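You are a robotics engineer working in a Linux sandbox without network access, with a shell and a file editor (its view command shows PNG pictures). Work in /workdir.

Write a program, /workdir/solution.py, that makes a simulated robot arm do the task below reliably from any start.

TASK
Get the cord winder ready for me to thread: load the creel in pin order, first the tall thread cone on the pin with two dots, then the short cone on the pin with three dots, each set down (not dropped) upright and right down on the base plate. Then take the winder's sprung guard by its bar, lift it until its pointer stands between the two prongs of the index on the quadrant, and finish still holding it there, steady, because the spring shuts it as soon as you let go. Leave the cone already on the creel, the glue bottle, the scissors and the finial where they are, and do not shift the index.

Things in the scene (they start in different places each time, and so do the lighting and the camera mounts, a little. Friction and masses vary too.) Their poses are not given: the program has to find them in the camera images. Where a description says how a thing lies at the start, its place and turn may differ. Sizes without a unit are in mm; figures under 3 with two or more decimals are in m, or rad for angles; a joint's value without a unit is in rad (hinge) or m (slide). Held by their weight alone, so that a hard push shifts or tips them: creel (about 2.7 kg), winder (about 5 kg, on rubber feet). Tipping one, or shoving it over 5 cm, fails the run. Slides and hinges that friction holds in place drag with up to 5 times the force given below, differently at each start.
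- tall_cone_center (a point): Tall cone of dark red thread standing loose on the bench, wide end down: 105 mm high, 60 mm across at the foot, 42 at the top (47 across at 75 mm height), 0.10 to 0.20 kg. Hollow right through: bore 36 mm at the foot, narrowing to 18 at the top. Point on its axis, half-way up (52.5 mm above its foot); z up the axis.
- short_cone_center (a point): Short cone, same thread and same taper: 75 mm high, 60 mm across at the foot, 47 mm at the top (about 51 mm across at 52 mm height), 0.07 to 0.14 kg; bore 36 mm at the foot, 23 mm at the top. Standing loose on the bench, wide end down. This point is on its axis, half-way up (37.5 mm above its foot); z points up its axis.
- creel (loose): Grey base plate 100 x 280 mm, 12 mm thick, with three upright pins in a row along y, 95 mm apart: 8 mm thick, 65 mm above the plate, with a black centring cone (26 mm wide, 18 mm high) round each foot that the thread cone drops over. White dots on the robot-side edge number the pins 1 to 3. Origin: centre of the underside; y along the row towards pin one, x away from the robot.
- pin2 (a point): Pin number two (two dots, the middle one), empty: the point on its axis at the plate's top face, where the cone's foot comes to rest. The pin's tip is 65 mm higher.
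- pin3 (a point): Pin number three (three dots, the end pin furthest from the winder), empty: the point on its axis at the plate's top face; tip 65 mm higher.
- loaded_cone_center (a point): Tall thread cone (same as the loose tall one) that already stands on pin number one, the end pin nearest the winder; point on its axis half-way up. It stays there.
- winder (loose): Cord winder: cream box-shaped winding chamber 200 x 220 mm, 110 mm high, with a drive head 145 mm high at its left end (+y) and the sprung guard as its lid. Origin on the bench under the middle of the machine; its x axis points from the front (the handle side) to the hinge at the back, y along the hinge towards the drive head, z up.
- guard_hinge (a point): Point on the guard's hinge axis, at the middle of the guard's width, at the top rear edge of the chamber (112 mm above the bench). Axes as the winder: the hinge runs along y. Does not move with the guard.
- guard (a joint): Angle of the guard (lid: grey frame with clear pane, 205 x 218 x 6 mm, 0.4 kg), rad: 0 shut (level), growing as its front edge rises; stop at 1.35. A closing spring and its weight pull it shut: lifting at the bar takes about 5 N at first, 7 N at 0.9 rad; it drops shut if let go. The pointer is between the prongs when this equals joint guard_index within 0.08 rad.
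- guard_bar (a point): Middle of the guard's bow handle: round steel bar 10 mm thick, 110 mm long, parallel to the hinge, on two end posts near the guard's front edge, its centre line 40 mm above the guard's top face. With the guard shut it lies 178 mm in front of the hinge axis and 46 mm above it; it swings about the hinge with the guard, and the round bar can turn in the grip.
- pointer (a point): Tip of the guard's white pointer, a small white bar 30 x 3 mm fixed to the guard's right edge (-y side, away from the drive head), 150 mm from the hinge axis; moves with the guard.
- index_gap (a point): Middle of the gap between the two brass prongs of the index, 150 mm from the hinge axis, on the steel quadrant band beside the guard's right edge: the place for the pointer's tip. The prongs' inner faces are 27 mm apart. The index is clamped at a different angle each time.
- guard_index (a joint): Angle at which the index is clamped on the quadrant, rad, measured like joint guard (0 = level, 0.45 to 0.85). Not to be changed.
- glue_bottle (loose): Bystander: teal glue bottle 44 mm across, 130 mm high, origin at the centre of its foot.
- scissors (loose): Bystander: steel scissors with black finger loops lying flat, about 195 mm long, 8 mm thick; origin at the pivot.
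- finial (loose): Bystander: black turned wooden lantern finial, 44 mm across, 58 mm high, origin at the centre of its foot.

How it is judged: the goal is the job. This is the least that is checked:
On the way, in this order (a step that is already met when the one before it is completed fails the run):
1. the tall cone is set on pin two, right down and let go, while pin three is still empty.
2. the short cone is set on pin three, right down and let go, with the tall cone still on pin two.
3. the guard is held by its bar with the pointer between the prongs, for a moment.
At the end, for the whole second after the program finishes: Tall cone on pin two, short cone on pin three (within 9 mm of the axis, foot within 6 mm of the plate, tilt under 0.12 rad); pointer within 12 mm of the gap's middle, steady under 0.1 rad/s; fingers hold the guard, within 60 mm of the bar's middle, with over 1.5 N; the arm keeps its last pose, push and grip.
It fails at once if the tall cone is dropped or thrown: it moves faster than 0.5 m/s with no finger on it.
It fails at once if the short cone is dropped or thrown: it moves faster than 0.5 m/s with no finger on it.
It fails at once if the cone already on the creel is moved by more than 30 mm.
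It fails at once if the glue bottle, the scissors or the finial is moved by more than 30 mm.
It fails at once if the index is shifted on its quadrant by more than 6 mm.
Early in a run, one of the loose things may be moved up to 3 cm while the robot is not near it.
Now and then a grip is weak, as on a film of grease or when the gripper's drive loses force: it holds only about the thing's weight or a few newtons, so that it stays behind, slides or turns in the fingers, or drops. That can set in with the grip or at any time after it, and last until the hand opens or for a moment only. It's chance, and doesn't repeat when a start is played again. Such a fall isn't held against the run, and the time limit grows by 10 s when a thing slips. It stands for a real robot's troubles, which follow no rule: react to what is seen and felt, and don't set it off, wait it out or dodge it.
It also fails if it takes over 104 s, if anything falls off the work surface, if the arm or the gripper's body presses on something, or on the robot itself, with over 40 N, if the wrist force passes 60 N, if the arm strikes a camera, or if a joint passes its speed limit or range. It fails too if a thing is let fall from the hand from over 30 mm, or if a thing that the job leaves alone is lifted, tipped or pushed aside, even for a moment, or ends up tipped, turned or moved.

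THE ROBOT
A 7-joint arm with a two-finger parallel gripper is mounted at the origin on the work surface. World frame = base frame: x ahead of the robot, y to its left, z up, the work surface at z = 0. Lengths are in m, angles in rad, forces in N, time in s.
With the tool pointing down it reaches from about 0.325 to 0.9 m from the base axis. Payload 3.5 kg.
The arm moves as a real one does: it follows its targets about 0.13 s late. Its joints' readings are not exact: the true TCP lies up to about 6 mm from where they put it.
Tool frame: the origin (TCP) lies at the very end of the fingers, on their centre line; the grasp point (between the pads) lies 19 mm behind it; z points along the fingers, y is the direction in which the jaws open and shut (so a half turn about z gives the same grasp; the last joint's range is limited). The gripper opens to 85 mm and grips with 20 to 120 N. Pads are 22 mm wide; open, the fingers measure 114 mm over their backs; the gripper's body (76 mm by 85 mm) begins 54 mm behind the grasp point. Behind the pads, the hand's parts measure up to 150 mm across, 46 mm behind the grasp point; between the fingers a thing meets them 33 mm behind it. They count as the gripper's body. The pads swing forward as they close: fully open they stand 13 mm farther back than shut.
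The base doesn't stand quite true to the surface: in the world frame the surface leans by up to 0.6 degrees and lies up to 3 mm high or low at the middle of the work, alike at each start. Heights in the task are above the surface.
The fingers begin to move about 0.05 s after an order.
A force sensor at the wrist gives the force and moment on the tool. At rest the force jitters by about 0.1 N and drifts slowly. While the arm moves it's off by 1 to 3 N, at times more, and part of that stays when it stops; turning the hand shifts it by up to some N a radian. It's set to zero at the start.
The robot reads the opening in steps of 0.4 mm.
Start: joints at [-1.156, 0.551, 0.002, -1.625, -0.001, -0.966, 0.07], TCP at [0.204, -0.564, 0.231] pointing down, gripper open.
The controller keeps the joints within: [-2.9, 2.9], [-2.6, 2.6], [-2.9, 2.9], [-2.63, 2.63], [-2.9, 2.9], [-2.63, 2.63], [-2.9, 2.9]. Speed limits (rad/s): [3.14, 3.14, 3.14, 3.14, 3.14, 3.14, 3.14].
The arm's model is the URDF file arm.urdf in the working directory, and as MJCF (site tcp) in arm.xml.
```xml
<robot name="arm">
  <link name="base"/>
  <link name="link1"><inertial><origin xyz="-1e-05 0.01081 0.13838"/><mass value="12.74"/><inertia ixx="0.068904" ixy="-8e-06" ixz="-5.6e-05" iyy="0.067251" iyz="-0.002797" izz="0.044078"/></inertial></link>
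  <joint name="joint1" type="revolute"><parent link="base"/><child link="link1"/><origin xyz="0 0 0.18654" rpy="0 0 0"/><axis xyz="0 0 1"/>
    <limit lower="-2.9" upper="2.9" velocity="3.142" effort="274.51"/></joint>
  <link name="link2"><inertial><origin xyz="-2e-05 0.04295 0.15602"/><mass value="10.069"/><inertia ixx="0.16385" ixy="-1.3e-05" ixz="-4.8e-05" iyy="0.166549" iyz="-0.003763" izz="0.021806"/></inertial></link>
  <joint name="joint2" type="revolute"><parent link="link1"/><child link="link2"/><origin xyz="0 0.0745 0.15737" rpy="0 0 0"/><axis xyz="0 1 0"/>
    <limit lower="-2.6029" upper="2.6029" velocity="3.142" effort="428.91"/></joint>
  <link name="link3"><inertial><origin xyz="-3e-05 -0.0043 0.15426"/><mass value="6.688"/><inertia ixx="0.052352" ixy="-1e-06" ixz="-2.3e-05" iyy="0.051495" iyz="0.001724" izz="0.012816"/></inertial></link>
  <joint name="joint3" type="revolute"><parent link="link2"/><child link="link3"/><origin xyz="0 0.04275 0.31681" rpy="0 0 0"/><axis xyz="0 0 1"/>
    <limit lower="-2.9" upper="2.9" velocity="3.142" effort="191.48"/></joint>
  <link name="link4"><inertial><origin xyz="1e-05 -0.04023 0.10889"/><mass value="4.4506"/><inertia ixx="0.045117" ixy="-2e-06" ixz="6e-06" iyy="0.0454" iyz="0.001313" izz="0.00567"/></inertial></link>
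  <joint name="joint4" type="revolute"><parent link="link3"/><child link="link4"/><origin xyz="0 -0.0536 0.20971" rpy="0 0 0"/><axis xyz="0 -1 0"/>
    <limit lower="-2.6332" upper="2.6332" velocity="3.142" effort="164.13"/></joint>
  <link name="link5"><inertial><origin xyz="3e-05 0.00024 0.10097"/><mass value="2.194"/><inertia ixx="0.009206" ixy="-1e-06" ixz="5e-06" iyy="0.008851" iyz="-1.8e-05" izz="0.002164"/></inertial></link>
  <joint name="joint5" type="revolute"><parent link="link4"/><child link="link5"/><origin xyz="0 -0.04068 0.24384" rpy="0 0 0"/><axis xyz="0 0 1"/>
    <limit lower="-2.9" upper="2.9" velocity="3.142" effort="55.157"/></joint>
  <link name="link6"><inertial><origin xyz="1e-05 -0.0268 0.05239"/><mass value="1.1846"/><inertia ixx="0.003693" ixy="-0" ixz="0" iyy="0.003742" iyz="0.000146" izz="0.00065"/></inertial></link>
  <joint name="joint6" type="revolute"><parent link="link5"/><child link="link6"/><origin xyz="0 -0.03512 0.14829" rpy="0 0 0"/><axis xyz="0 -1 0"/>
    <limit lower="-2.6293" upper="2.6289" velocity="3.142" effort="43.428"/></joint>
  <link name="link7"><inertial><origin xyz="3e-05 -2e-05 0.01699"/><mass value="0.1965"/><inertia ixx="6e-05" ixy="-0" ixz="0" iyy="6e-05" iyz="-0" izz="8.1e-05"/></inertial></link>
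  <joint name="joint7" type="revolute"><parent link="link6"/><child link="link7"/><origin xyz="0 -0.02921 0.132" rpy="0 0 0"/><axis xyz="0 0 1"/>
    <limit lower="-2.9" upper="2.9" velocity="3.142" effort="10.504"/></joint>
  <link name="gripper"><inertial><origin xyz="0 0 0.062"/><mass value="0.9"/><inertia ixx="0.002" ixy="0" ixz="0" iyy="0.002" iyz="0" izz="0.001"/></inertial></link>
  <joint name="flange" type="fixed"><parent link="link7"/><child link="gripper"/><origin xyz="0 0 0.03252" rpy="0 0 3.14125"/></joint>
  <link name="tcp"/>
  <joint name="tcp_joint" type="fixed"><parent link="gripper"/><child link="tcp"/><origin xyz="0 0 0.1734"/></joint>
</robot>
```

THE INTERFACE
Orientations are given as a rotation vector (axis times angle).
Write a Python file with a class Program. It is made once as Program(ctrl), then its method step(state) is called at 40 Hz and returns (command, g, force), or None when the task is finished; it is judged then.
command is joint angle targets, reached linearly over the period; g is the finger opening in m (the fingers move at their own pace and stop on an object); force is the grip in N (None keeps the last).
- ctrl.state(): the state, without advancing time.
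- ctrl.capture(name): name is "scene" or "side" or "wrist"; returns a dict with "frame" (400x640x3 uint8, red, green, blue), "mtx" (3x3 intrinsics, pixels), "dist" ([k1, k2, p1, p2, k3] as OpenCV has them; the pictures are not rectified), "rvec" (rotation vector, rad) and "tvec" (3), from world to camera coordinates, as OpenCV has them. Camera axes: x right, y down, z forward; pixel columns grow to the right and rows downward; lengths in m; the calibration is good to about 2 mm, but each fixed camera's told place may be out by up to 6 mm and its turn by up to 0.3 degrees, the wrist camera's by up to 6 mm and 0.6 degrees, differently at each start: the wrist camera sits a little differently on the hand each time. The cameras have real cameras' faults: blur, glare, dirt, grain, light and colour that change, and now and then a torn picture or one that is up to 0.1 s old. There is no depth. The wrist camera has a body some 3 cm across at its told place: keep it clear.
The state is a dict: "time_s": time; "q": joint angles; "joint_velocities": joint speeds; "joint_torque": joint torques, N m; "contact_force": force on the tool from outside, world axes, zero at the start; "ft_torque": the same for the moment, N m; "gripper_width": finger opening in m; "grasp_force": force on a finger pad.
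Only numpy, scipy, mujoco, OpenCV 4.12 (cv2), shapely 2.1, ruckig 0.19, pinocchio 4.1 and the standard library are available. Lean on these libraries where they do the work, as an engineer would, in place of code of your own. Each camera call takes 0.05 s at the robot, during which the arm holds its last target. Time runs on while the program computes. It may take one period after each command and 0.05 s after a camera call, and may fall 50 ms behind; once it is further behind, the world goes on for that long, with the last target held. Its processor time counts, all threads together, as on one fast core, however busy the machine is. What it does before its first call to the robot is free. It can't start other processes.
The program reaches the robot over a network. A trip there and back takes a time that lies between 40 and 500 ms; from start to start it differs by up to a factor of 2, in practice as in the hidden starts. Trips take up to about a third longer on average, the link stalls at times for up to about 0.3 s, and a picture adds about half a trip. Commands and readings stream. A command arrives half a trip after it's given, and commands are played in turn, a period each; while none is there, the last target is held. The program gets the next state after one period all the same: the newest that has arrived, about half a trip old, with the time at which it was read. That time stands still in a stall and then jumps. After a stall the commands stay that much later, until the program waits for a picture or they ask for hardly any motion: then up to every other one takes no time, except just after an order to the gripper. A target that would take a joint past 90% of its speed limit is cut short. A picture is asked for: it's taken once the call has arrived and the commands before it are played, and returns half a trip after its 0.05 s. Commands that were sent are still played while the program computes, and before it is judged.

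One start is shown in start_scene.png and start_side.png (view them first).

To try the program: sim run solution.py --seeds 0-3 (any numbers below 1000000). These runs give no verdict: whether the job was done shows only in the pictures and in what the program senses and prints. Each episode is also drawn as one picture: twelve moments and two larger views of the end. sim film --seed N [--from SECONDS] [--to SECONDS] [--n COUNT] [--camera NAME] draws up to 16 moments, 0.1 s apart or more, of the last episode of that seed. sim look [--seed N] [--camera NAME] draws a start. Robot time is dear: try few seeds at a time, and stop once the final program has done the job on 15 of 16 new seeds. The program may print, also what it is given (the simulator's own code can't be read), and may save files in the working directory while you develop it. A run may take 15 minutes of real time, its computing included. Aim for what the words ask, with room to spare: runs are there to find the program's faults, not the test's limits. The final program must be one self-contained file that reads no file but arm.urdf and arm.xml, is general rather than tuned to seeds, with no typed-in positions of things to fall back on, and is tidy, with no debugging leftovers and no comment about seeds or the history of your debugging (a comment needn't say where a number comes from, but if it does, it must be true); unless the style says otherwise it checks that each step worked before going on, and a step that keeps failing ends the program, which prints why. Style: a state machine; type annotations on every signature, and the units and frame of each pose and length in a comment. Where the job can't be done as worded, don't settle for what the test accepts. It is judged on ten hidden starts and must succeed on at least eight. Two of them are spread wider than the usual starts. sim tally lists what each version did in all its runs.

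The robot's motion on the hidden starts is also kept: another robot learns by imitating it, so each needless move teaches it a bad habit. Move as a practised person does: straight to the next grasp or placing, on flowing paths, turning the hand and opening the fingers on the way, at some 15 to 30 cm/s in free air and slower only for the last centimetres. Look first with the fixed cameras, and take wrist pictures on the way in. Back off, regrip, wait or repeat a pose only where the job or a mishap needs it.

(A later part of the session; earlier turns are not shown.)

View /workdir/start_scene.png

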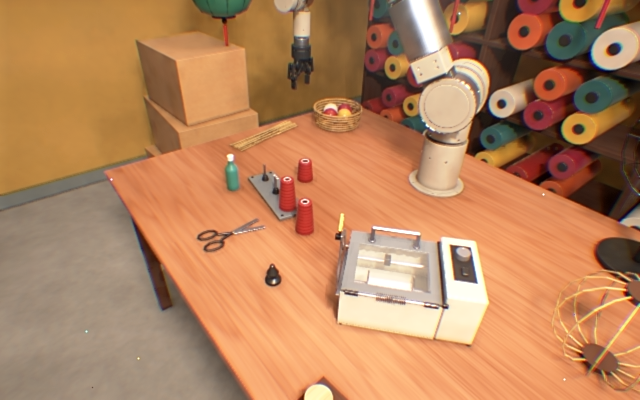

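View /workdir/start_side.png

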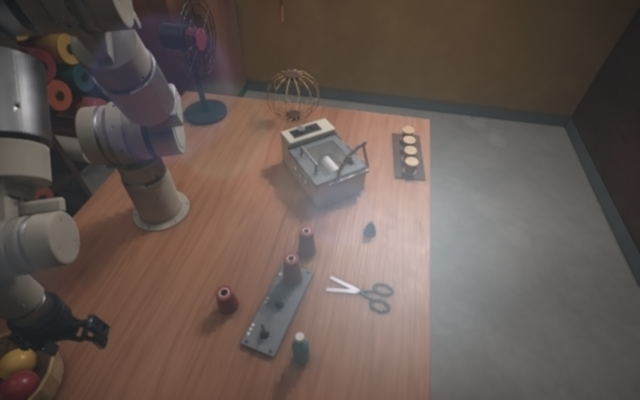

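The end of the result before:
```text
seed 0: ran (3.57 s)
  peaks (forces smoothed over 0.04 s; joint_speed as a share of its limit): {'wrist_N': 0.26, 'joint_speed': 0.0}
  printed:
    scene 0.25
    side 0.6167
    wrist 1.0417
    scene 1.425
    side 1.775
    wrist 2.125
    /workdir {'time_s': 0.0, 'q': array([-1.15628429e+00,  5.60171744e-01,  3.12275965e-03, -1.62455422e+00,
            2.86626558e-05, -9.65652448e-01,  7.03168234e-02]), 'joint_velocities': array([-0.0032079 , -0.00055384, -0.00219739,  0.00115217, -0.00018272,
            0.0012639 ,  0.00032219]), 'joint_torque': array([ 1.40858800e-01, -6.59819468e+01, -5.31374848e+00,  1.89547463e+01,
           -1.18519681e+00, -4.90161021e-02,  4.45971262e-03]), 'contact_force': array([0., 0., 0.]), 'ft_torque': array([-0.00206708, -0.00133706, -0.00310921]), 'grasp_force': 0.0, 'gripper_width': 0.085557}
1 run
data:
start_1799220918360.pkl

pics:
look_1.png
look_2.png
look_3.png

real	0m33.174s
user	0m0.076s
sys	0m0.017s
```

```bash
cd /workdir; time sim run dev/grab.py --seeds 1-11 | grep -E "seed|scene"; i=0; for f in data/start_*.pkl; do mv $f data/s$i.pkl; i=$((i+1)); done
cat > dev/mont.py <<'E'
import pickle,numpy as np,cv2
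np.set_printoptions(precision=3,suppress=True,linewidth=150)
D=[pickle.load(open(f'data/s{i}.pkl','rb')) for i in range(12)]
for n in ('scene','side','wrist'):
    ims=[d[n+'0']['frame'] for d in D]
    cv2.imwrite(f'pics/m_{n}.png',np.vstack([np.hstack(ims[i:i+3]) for i in range(0,12,3)])[...,::-1])
    for d in D[:4]:
        c=d[n+'0'];R=cv2.Rodrigues(np.array(c['rvec']))[0]
        print(n,c['mtx'].ravel(),c['dist'],-R.T@c['tvec'],R[2],R[0])
for d in D: print(d['state']['q'])
E
python dev/mont.py
```

```text
seed 1: ran (3.06 s)
    scene 0.2083
    scene 1.1083
seed 2: ran (3.0 s)
    scene 0.25
    scene 1.0833
seed 3: ran (4.21 s)
    scene 0.3333
    scene 1.75
seed 4: ran (3.98 s)
    scene 0.3417
    scene 1.6583
seed 5: ran (3.9 s)
    scene 0.45
    scene 1.675
seed 6: ran (4.36 s)
    scene 0.3667
    scene 1.9667
seed 7: ran (4.04 s)
    scene 0.3
    scene 1.7167
seed 8: ran (3.54 s)
    scene 0.275
    scene 1.3833
seed 9: ran (3.34 s)
    scene 0.225
    scene 1.2333
seed 10: ran (3.98 s)
    scene 0.325
    scene 1.6
seed 11: ran (3.62 s)
    scene 0.2917
    scene 1.4417
scene [388.57   0.   314.81   0.   388.52 204.15   0.     0.     1.  ] [-0.05   0.052 -0.     0.001 -0.015] [1.096 0.666 0.768] [-0.503 -0.626 -0.595] [-0.787  0.616  0.017]
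scene [388.57   0.   314.81   0.   388.52 204.15   0.     0.     1.  ] [-0.05   0.052 -0.     0.001 -0.015] [1.099 0.642 0.731] [-0.522 -0.621 -0.584] [-0.772  0.635  0.015]
scene [388.57   0.   314.81   0.   388.52 204.15   0.     0.     1.  ] [-0.05   0.052 -0.     0.001 -0.015] [1.114 0.673 0.753] [-0.502 -0.64  -0.581] [-0.782  0.624 -0.012]
scene [388.57   0.   314.81   0.   388.52 204.15   0.     0.     1.  ] [-0.05   0.052 -0.     0.001 -0.015] [1.111 0.681 0.755] [-0.527 -0.628 -0.572] [-0.767  0.642  0.003]
side [366.478   0.    319.5     0.    366.478 199.5     0.      0.      1.   ] [-0.05  0.06  0.    0.    0.  ] [ 0.75  -0.767  0.976] [-0.148  0.669 -0.728] [ 0.977  0.214 -0.002]
side [366.478   0.    319.5     0.    366.478 199.5     0.      0.      1.   ] [-0.05  0.06  0.    0.    0.  ] [ 0.749 -0.753  0.991] [-0.148  0.661 -0.736] [ 0.982  0.189 -0.028]
side [366.478   0.    319.5     0.    366.478 199.5     0.      0.      1.   ] [-0.05  0.06  0.    0.    0.  ] [ 0.746 -0.75   1.014] [-0.132  0.642 -0.755] [0.979 0.202 0.001]
side [366.478   0.    319.5     0.    366.478 199.5     0.      0.      1.   ] [-0.05  0.06  0.    0.    0.  ] [ 0.764 -0.781  1.006] [-0.182  0.659 -0.729] [ 0.966  0.258 -0.008]
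wrist [196.987   0.    323.12    0.    196.553 203.267   0.      0.      1.   ] [0. 0. 0. 0. 0.] [ 0.235 -0.642  0.368] [-0.112  0.313 -0.943] [-0.94  -0.34  -0.001]
wrist [196.987   0.    323.12    0.    196.553 203.267   0.      0.      1.   ] [0. 0. 0. 0. 0.] [ 0.235 -0.642  0.368] [-0.112  0.313 -0.943] [-0.94  -0.34  -0.001]
wrist [196.987   0.    323.12    0.    196.553 203.267   0.      0.      1.   ] [0. 0. 0. 0. 0.] [ 0.235 -0.642  0.368] [-0.112  0.313 -0.943] [-0.94  -0.34  -0.001]
wrist [196.987   0.    323.12    0.    196.553 203.267   0.      0.      1.   ] [0. 0. 0. 0. 0.] [ 0.235 -0.642  0.368] [-0.112  0.313 -0.943] [-0.94  -0.34  -0.001]
[-1.156  0.56   0.003 -1.625  0.    -0.966  0.07 ]
[-1.156  0.56   0.003 -1.625  0.    -0.966  0.07 ]
[-1.156  0.56   0.003 -1.625  0.    -0.966  0.07 ]
[-1.156  0.56   0.003 -1.625  0.    -0.966  0.07 ]
[-1.156  0.56   0.003 -1.625  0.    -0.966  0.07 ]
[-1.156  0.56   0.003 -1.625  0.    -0.966  0.07 ]
[-1.156  0.56   0.003 -1.625  0.    -0.966  0.07 ]
[-1.156  0.56   0.003 -1.625  0.    -0.966  0.07 ]
[-1.156  0.56   0.003 -1.625  0.    -0.966  0.07 ]
[-1.156  0.56   0.003 -1.625  0.    -0.966  0.07 ]
[-1.156  0.56   0.003 -1.625  0.    -0.966  0.07 ]
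[-1.156  0.56   0.003 -1.625  0.    -0.966  0.07 ]

real	1m43.974s
user	0m0.071s
sys	0m0.013s
```

View /workdir/pics/m_scene.png

View /workdir/pics/m_side.png

View /workdir/pics/m_wrist.png

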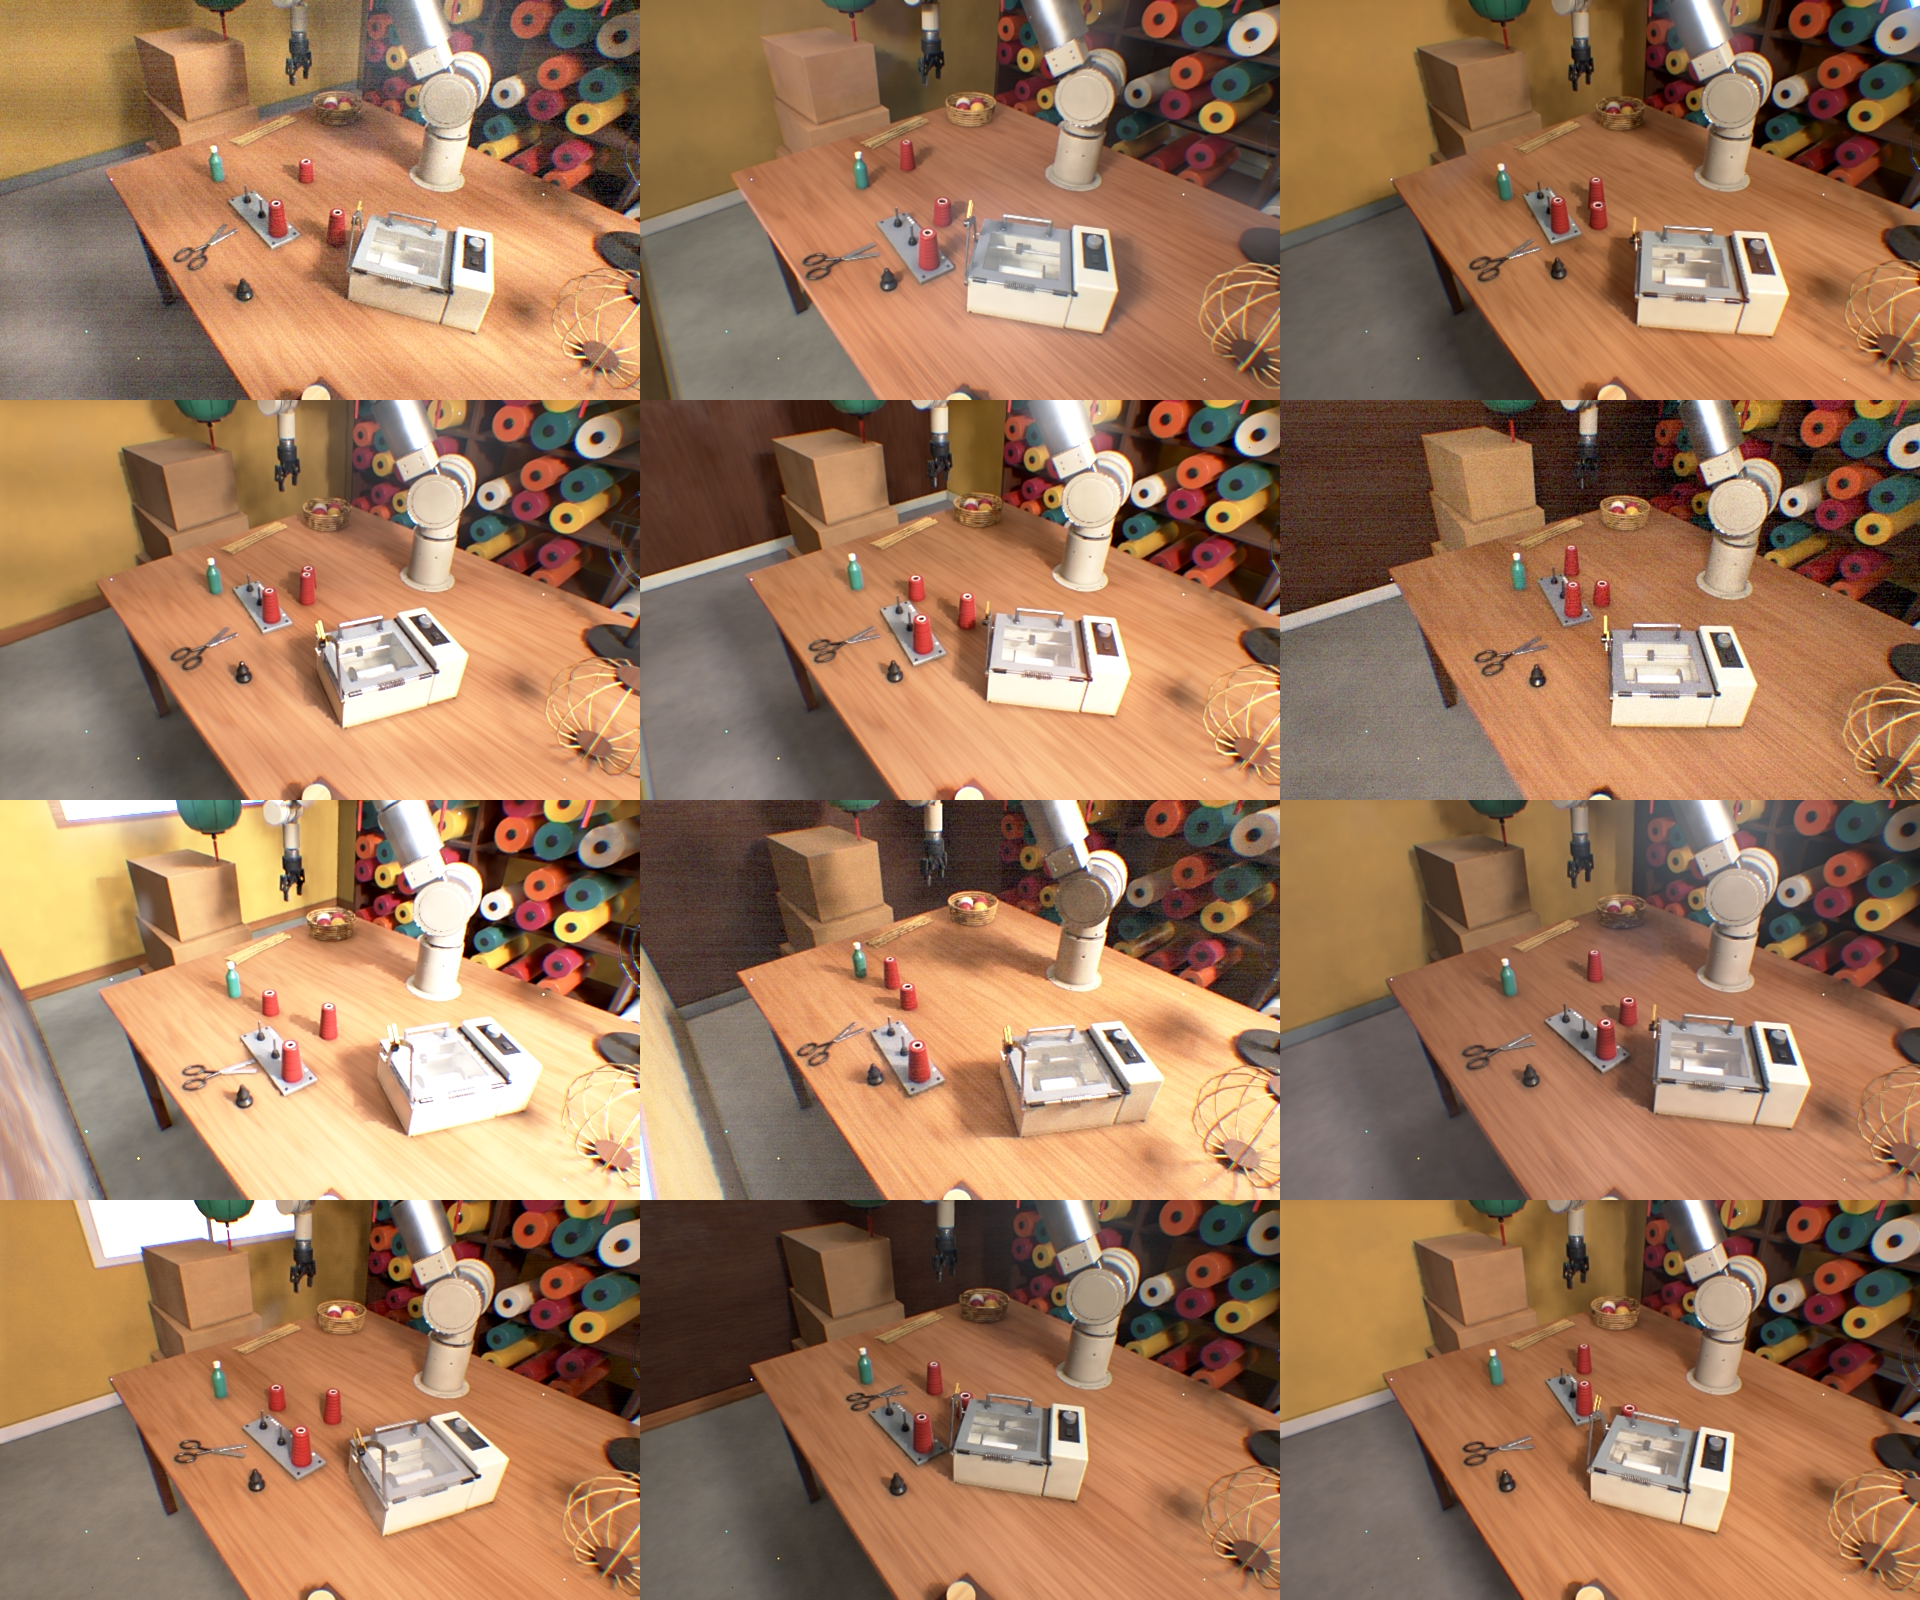

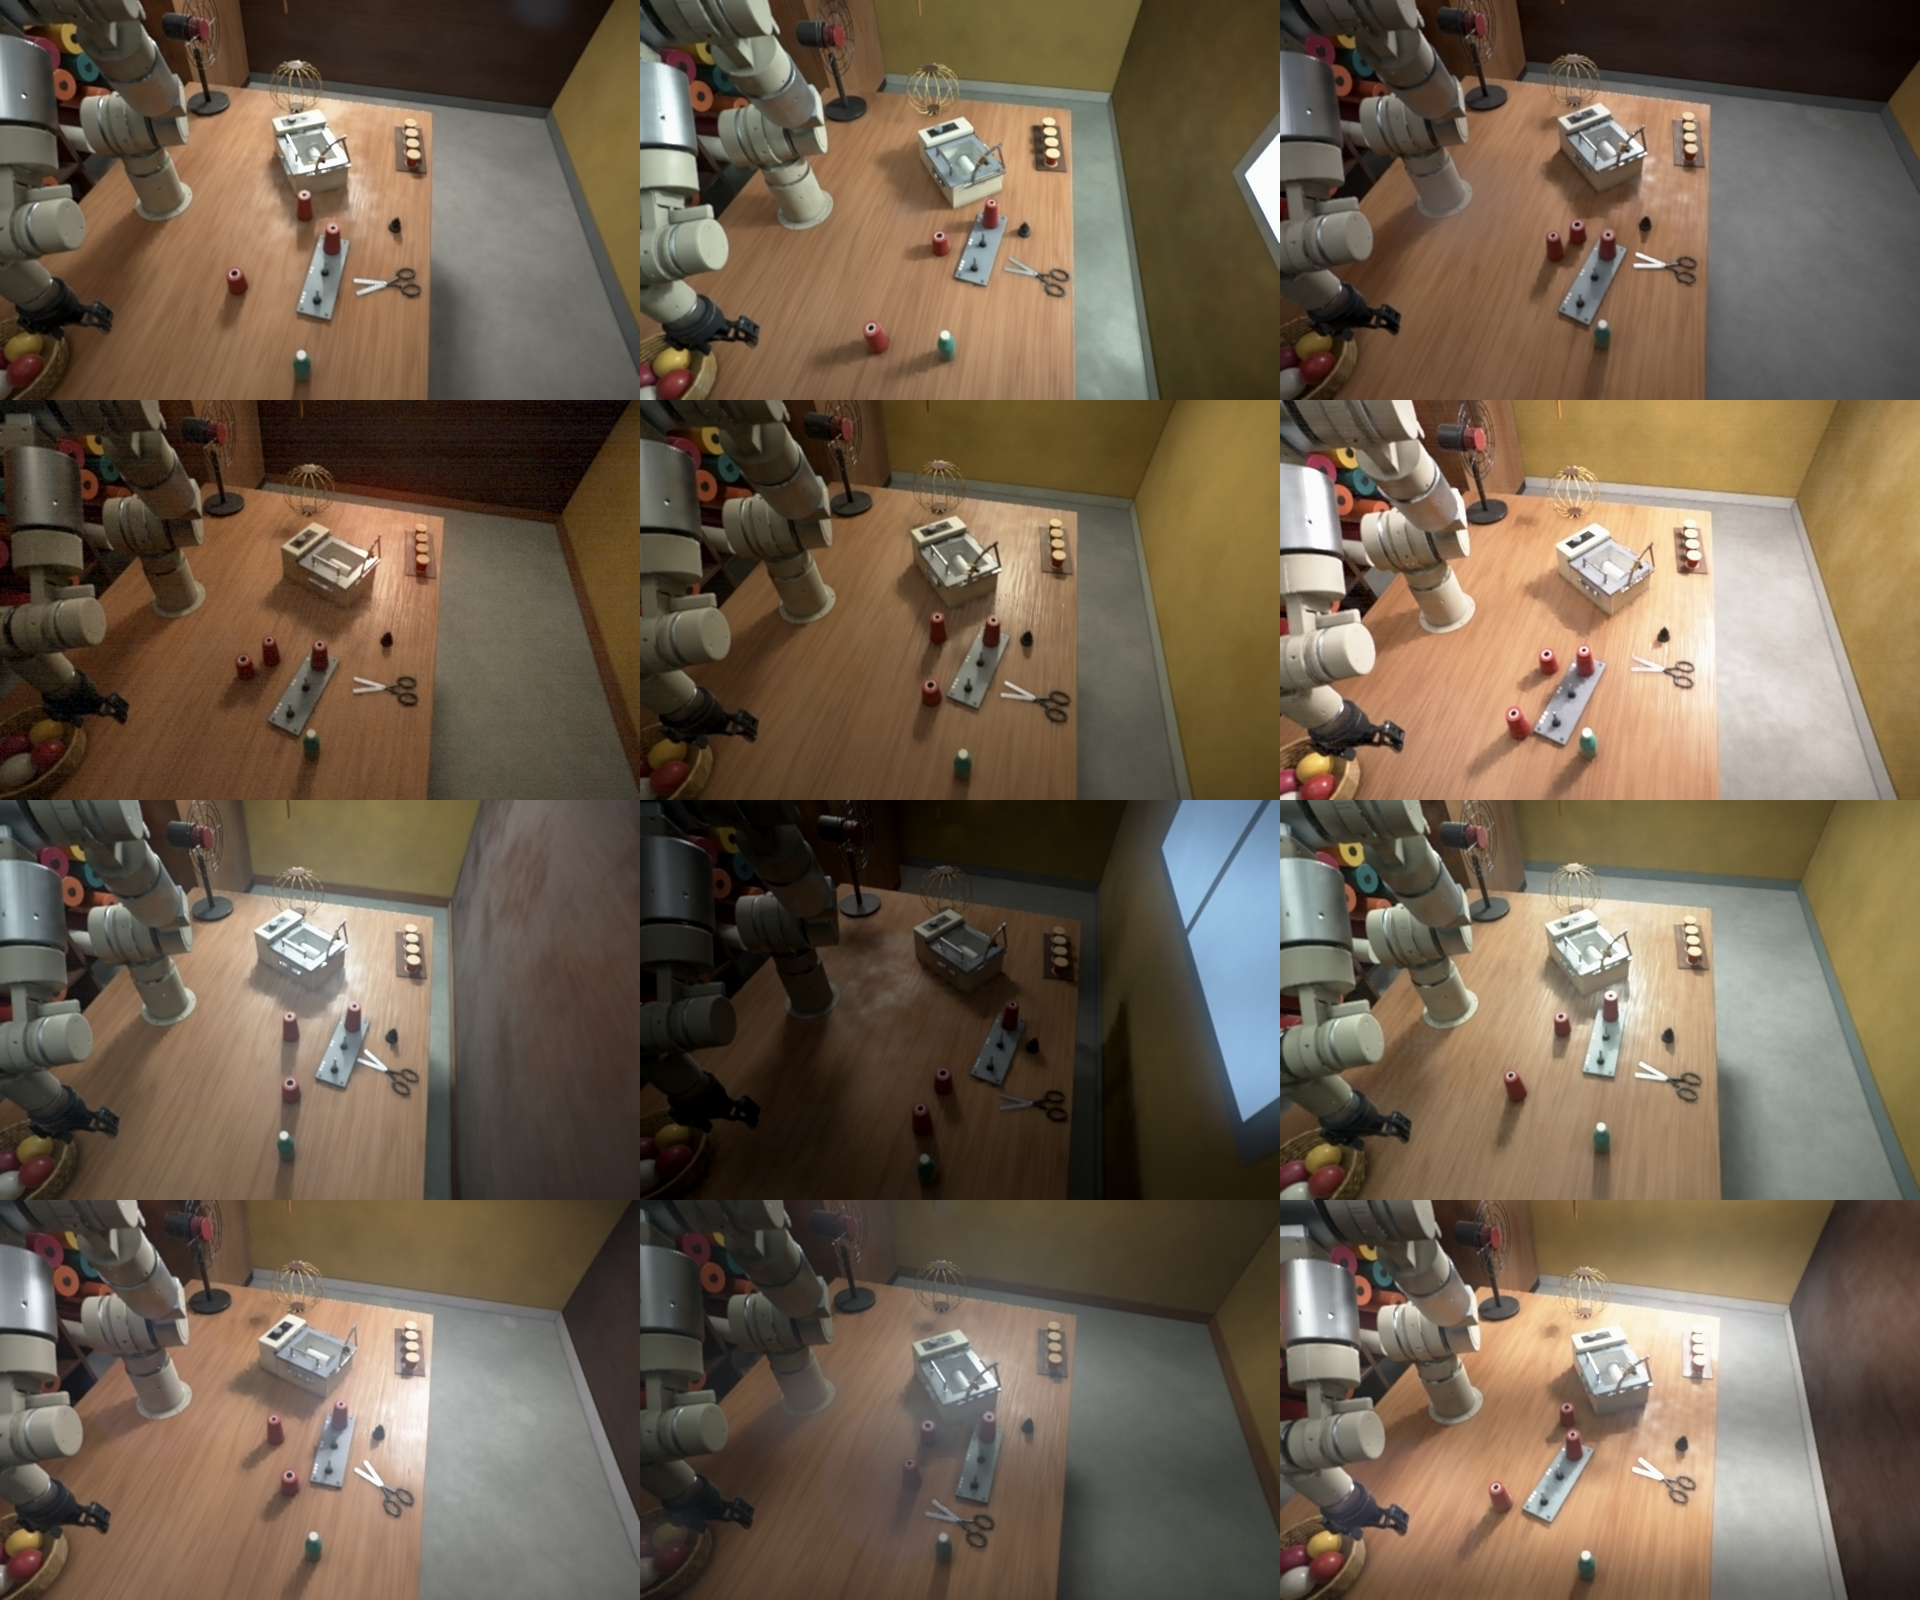

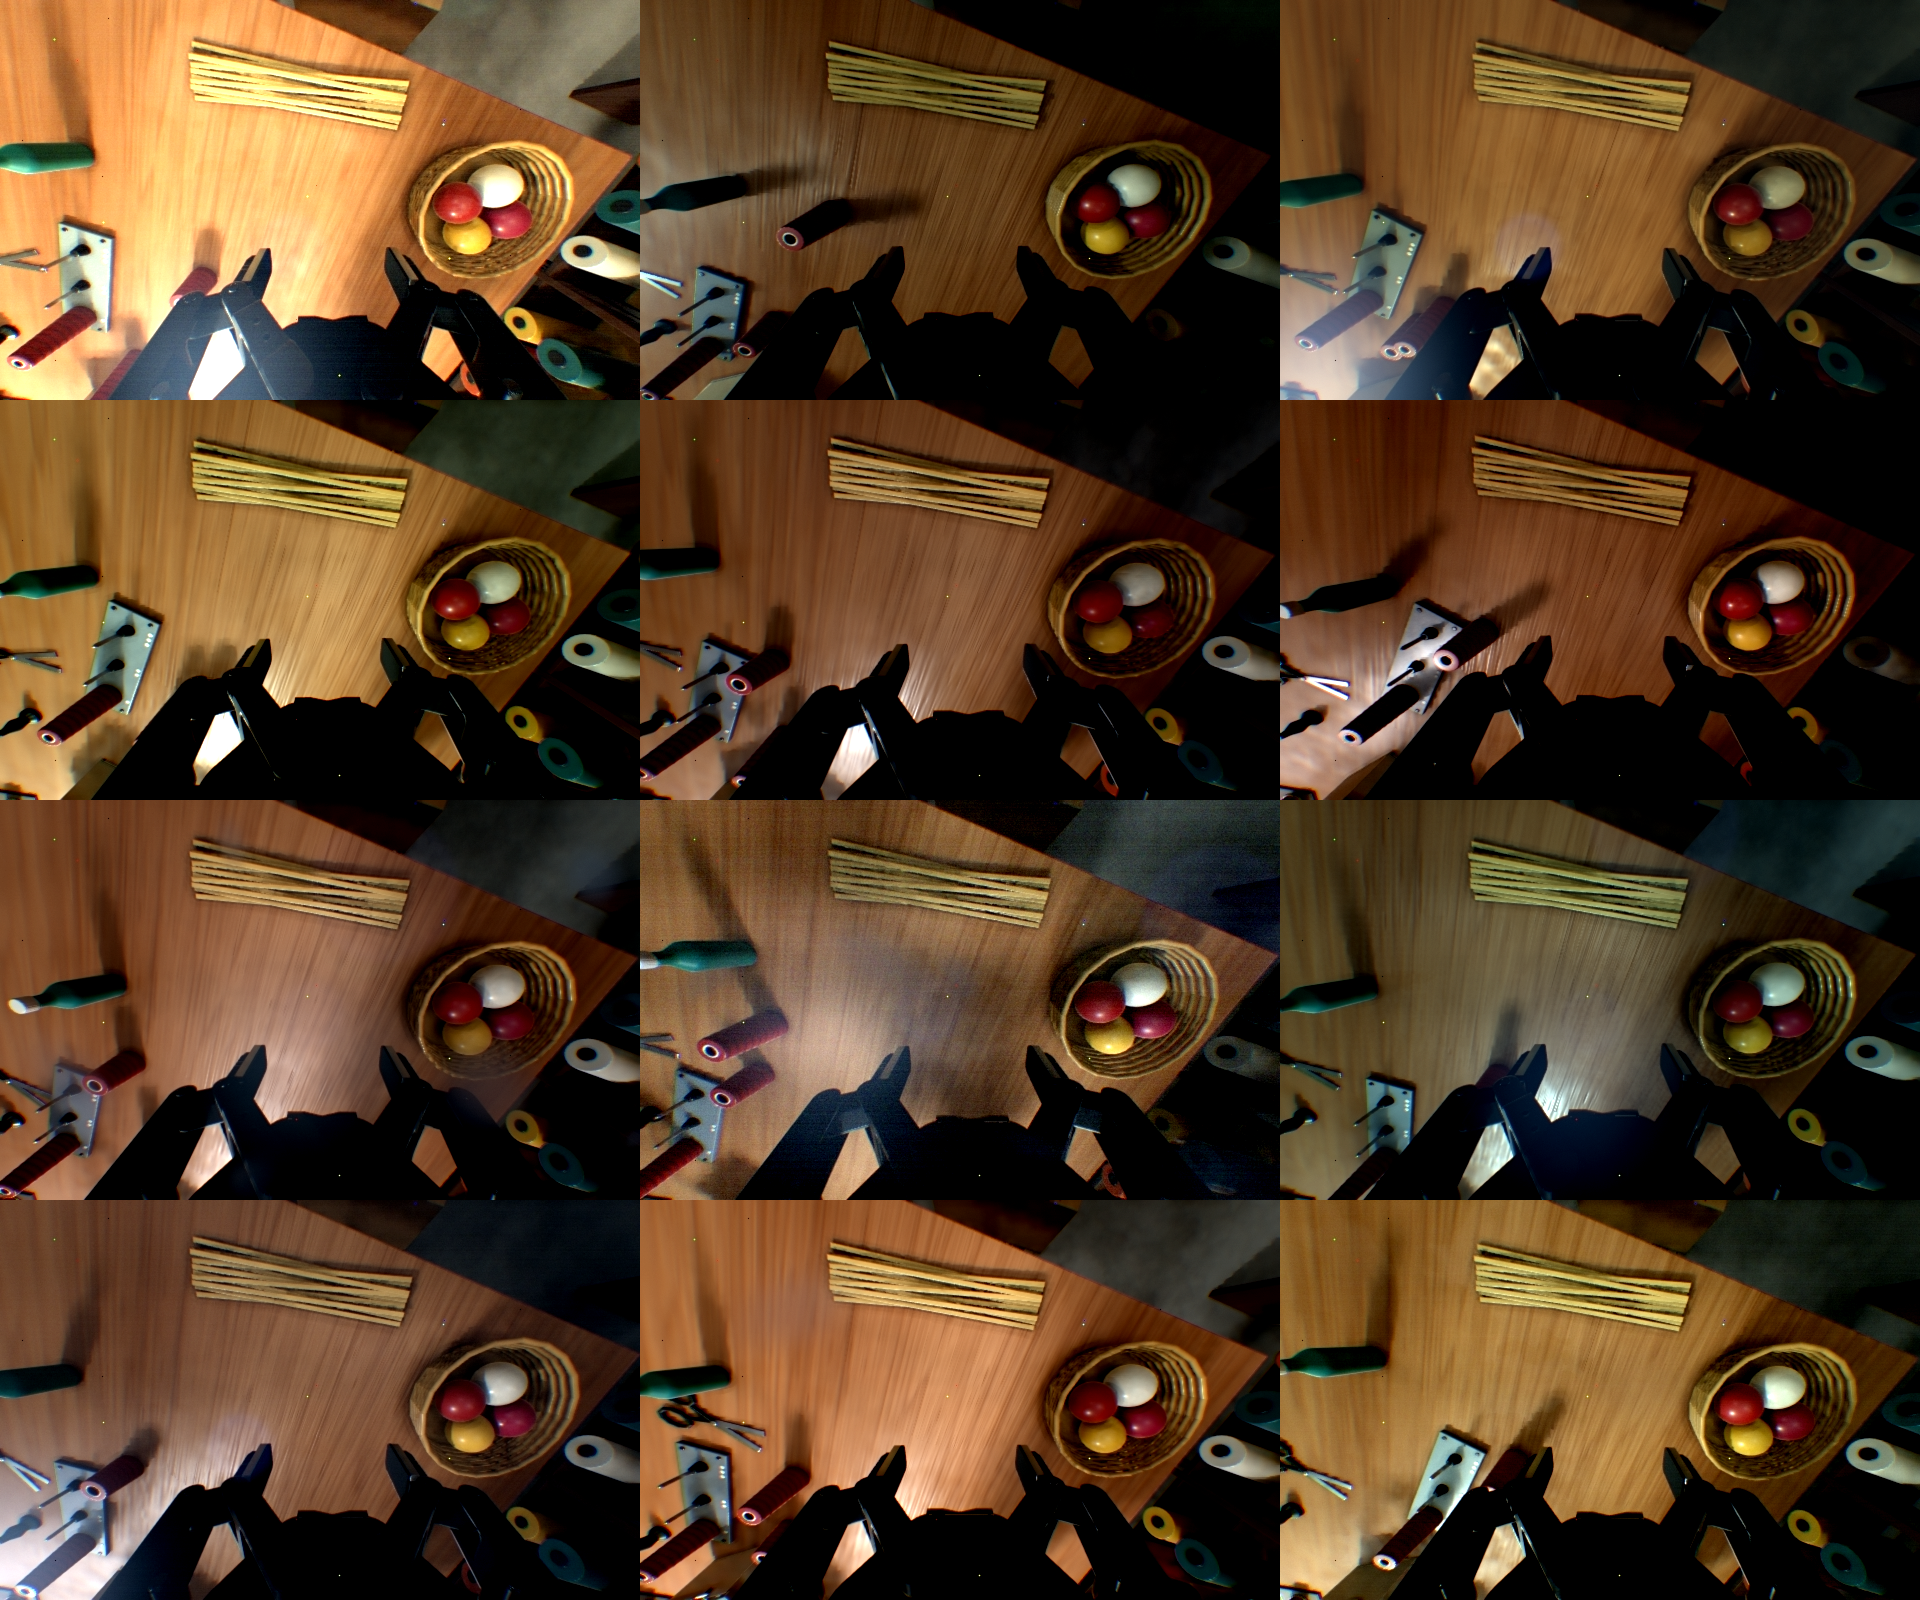

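```bash
cd /workdir; cat > dev/zoom.py <<'E'
import pickle,numpy as np,cv2
D=[pickle.load(open(f'data/s{i}.pkl','rb')) for i in range(12)]
def z(i,n,x,y,w,h,s): return cv2.resize(D[i][n+'0']['frame'][y:y+h,x:x+w],None,fx=s,fy=s,interpolation=cv2.INTER_CUBIC)
cv2.imwrite('pics/z1.png',np.vstack([np.hstack([z(i,'scene',295,185,220,160,4) for i in r]) for r in ((1,3),(9,6))])[...,::-1])
cv2.imwrite('pics/z2.png',np.vstack([np.hstack([z(i,'side',250,100,130,110,5) for i in r]) for r in ((1,3,5),(9,7,10))])[...,::-1])
import mujoco
m=mujoco.MjModel.from_xml_path('arm.xml');d=mujoco.MjData(m)
np.set_printoptions(precision=4,suppress=True)
for k in D[:3]:
    d.qpos[:]=k['state']['q'];mujoco.mj_kinematics(m,d);R=d.site_xmat[0].reshape(3,3);p=d.site_xpos[0]
    c=k['wrist0'];Rc=cv2.Rodrigues(np.array(c['rvec']))[0];pc=-Rc.T@c['tvec']
    print(p,R,R.T@(pc-p),R.T@Rc.T,c.keys(),sep='\n')
E
python dev/zoom.py
```

View /workdir/pics/z1.png

View /workdir/pics/z2.png

```text
[ 0.2045 -0.563   0.2259]
[[ 0.3402 -0.9403 -0.002 ]
 [-0.9403 -0.3402  0.0087]
 [-0.0089 -0.0011 -1.    ]]
[ 0.0832 -0.0017 -0.1427]
[[ 0.0001 -0.946  -0.3242]
 [ 1.      0.0002 -0.0003]
 [ 0.0004 -0.3242  0.946 ]]
dict_keys(['frame', 'mtx', 'dist', 'rvec', 'tvec'])
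[ 0.2045 -0.563   0.2259]
[[ 0.3402 -0.9403 -0.002 ]
 [-0.9403 -0.3403  0.0087]
 [-0.0089 -0.0011 -1.    ]]
[ 0.0832 -0.0017 -0.1427]
[[ 0.0001 -0.946  -0.3242]
 [ 1.      0.0002 -0.0003]
 [ 0.0004 -0.3242  0.946 ]]
dict_keys(['frame', 'mtx', 'dist', 'rvec', 'tvec'])
[ 0.2045 -0.5631  0.2259]
[[ 0.3403 -0.9403 -0.002 ]
 [-0.9403 -0.3403  0.0087]
 [-0.0089 -0.0011 -1.    ]]
[ 0.0832 -0.0017 -0.1427]
[[ 0.0001 -0.946  -0.3242]
 [ 1.      0.0002 -0.0003]
 [ 0.0004 -0.3242  0.946 ]]
dict_keys(['frame', 'mtx', 'dist', 'rvec', 'tvec'])
```

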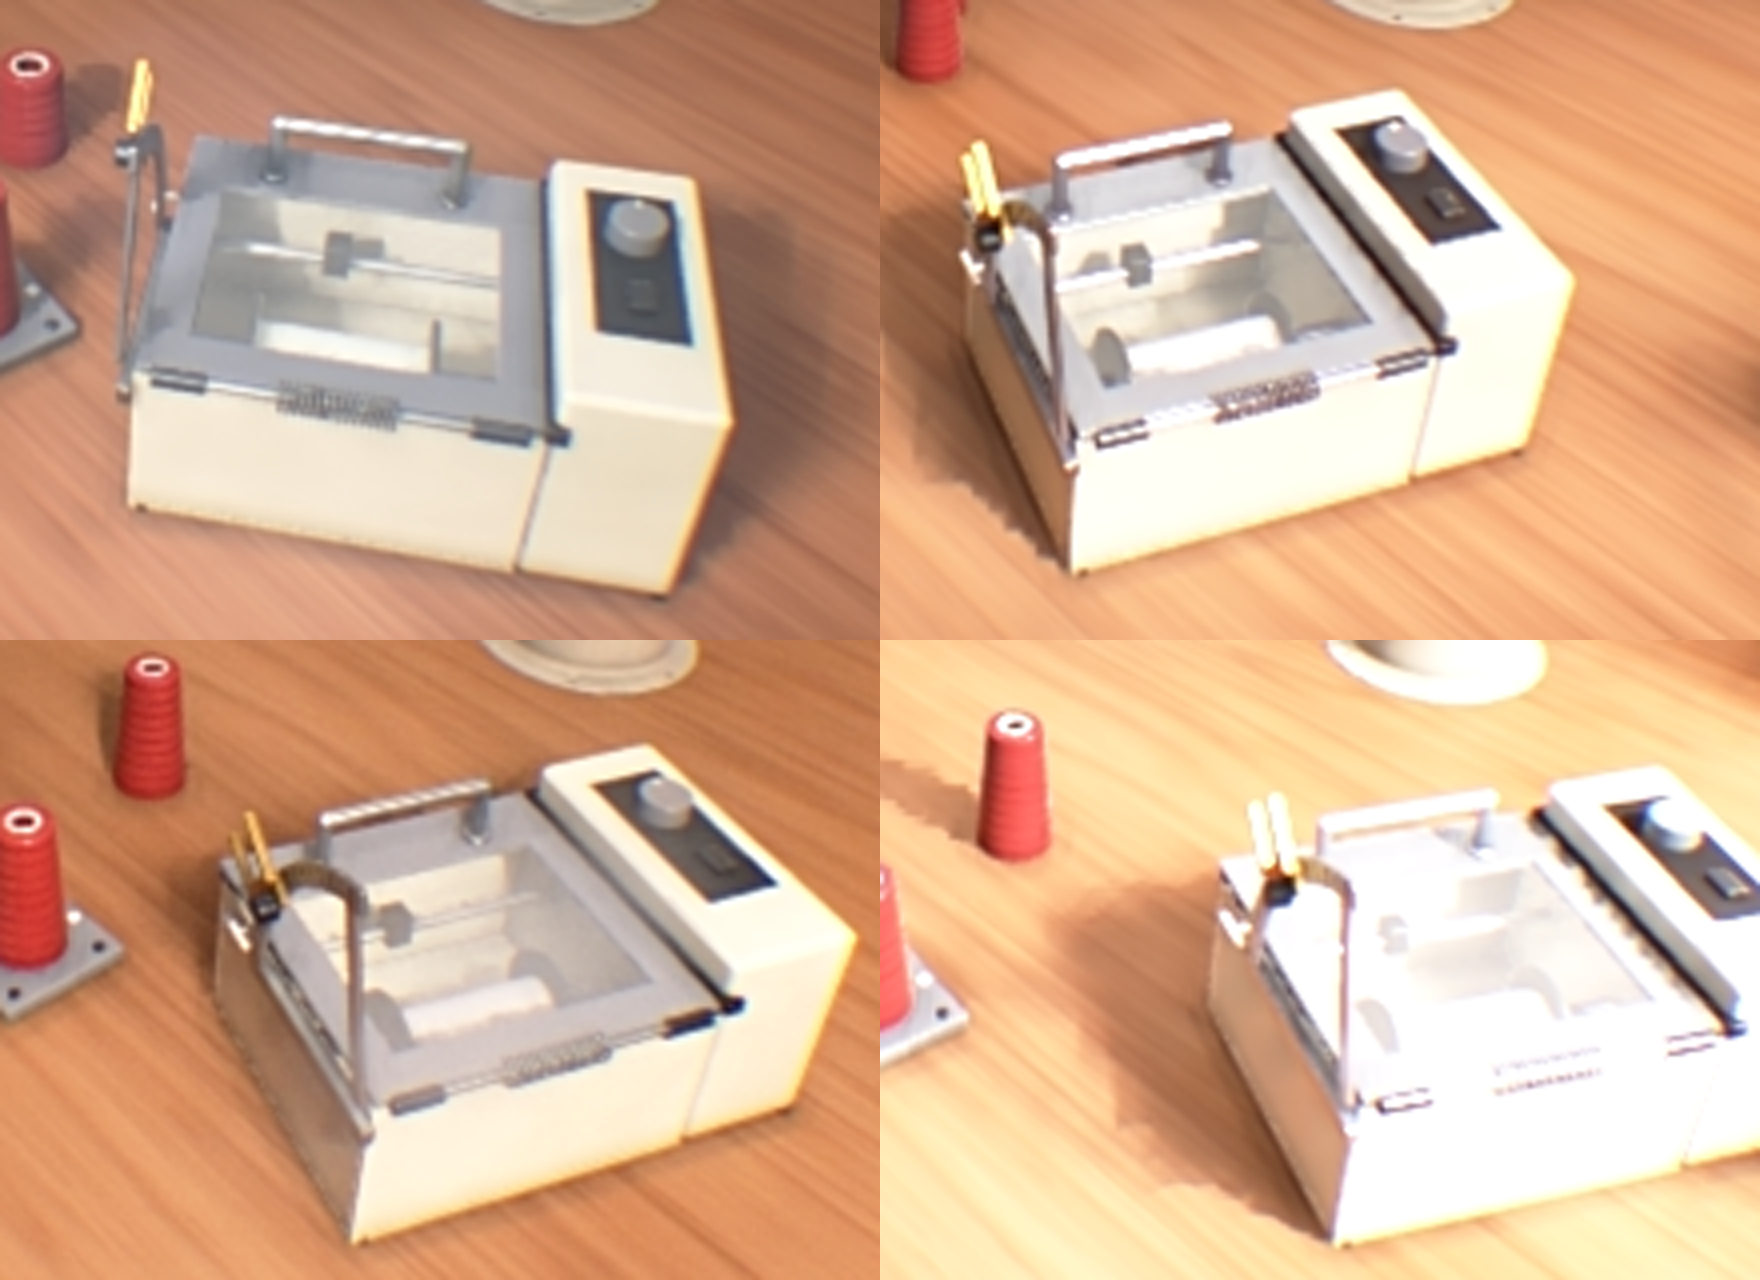

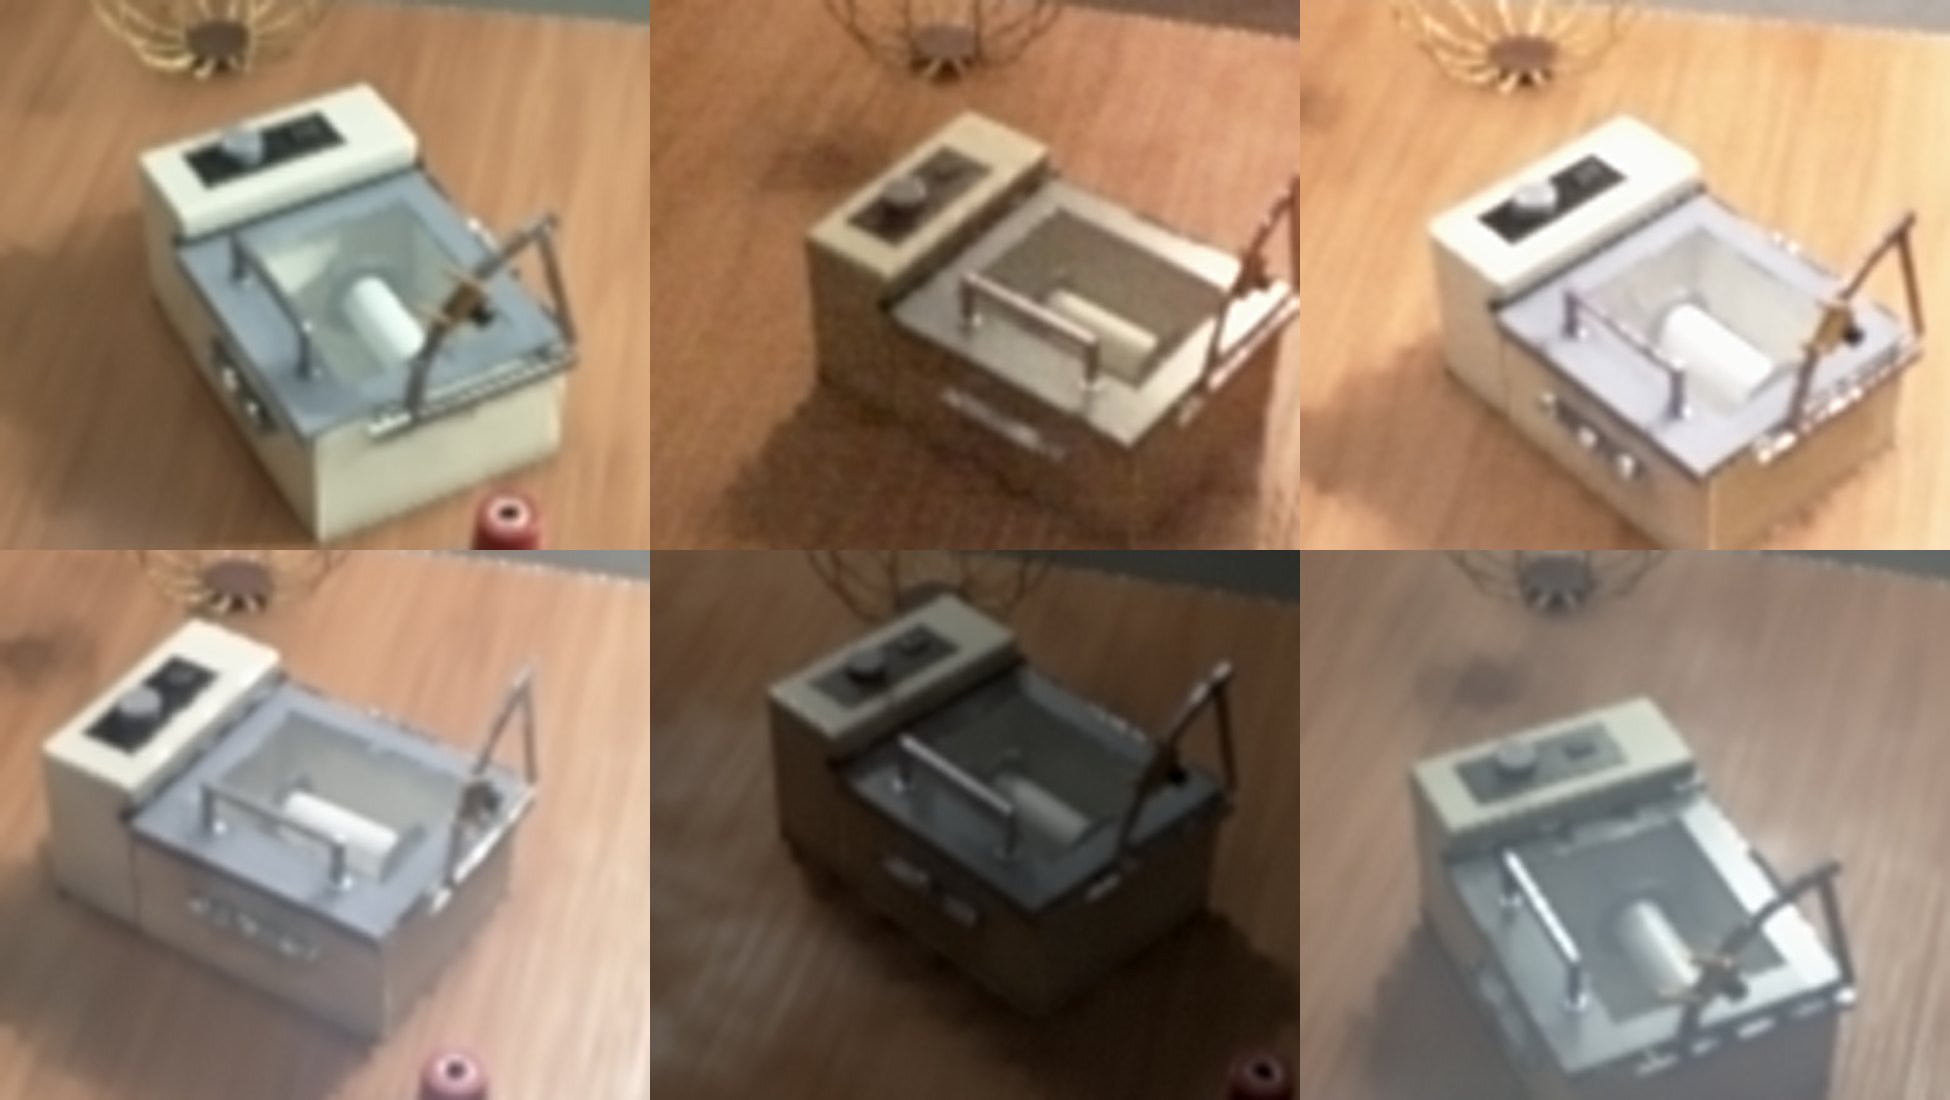

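```bash
cd /workdir; cat > dev/tri.py <<'E'
import pickle,numpy as np,cv2
np.set_printoptions(precision=3,suppress=True)
D=[pickle.load(open(f'data/s{i}.pkl','rb')) for i in range(12)]
def ray(c,uv):
    R=cv2.Rodrigues(np.array(c['rvec']))[0];o=-R.T@c['tvec']
    n=cv2.undistortPoints(np.array([[uv]],float),np.array(c['mtx']),np.array(c['dist']))[0,0]
    return o,R.T@np.r_[n,1]
def at(c,uv,z):
    o,d=ray(c,uv);return o+d*(z-o[2])/d[2]
c=D[1]['scene0']
f=lambda x,y:(295+(x+.5)/4-.5,185+(y+.5)/4-.5)
for n,p,z in [('barL',(278,122),.158),('barR',(464,146),.158),('botL',(128,505),.004),('botM',(518,572),.004),('botR',(668,597),.004),('hFL',(555,160),.145),('hFR',(695,178),.145),('hBR',(733,415),.145),('hBL',(560,400),.145),('gFL',(197,138),.118),('pan',(588,190),.145),('pan',(690,200),.145),('pan',(694,345),.145),('pan',(596,332),.145)]: print(n,at(c,f(*p),z))
for i,pts in {1:[(235,324),(300,236),(351,203),(334,267)],0:[(235,272),(304,194),(333,228),(317,300)],5:[(234,313),(267,254),(303,250),(276,322)]}.items():
    print(i,[at(D[i]['side0'],p,z) for p,z in zip(pts,(.09,.09,.117,.02))])
E
python dev/tri.py
```

```text
barL [0.521 0.143 0.158]
barR [0.45  0.23  0.158]
botL [0.697 0.215 0.004]
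botM [0.558 0.388 0.004]
botR [0.506 0.451 0.004]
hFL [0.403 0.264 0.145]
hFR [0.35  0.328 0.145]
hBR [0.502 0.447 0.145]
hBL [0.562 0.385 0.145]
gFL [0.534 0.088 0.118]
pan [0.411 0.294 0.145]
pan [0.371 0.338 0.145]
pan [0.474 0.407 0.145]
pan [0.507 0.368 0.145]
1 [array([ 0.435, -0.407,  0.09 ]), array([ 0.537, -0.103,  0.09 ]), array([0.676, 0.033, 0.117]), array([ 0.651, -0.151,  0.02 ])]
0 [array([ 0.397, -0.277,  0.09 ]), array([0.513, 0.061, 0.09 ]), array([ 0.639, -0.084,  0.117]), array([ 0.632, -0.275,  0.02 ])]
5 [array([ 0.405, -0.368,  0.09 ]), array([ 0.439, -0.171,  0.09 ]), array([ 0.548, -0.157,  0.117]), array([ 0.506, -0.343,  0.02 ])]
```

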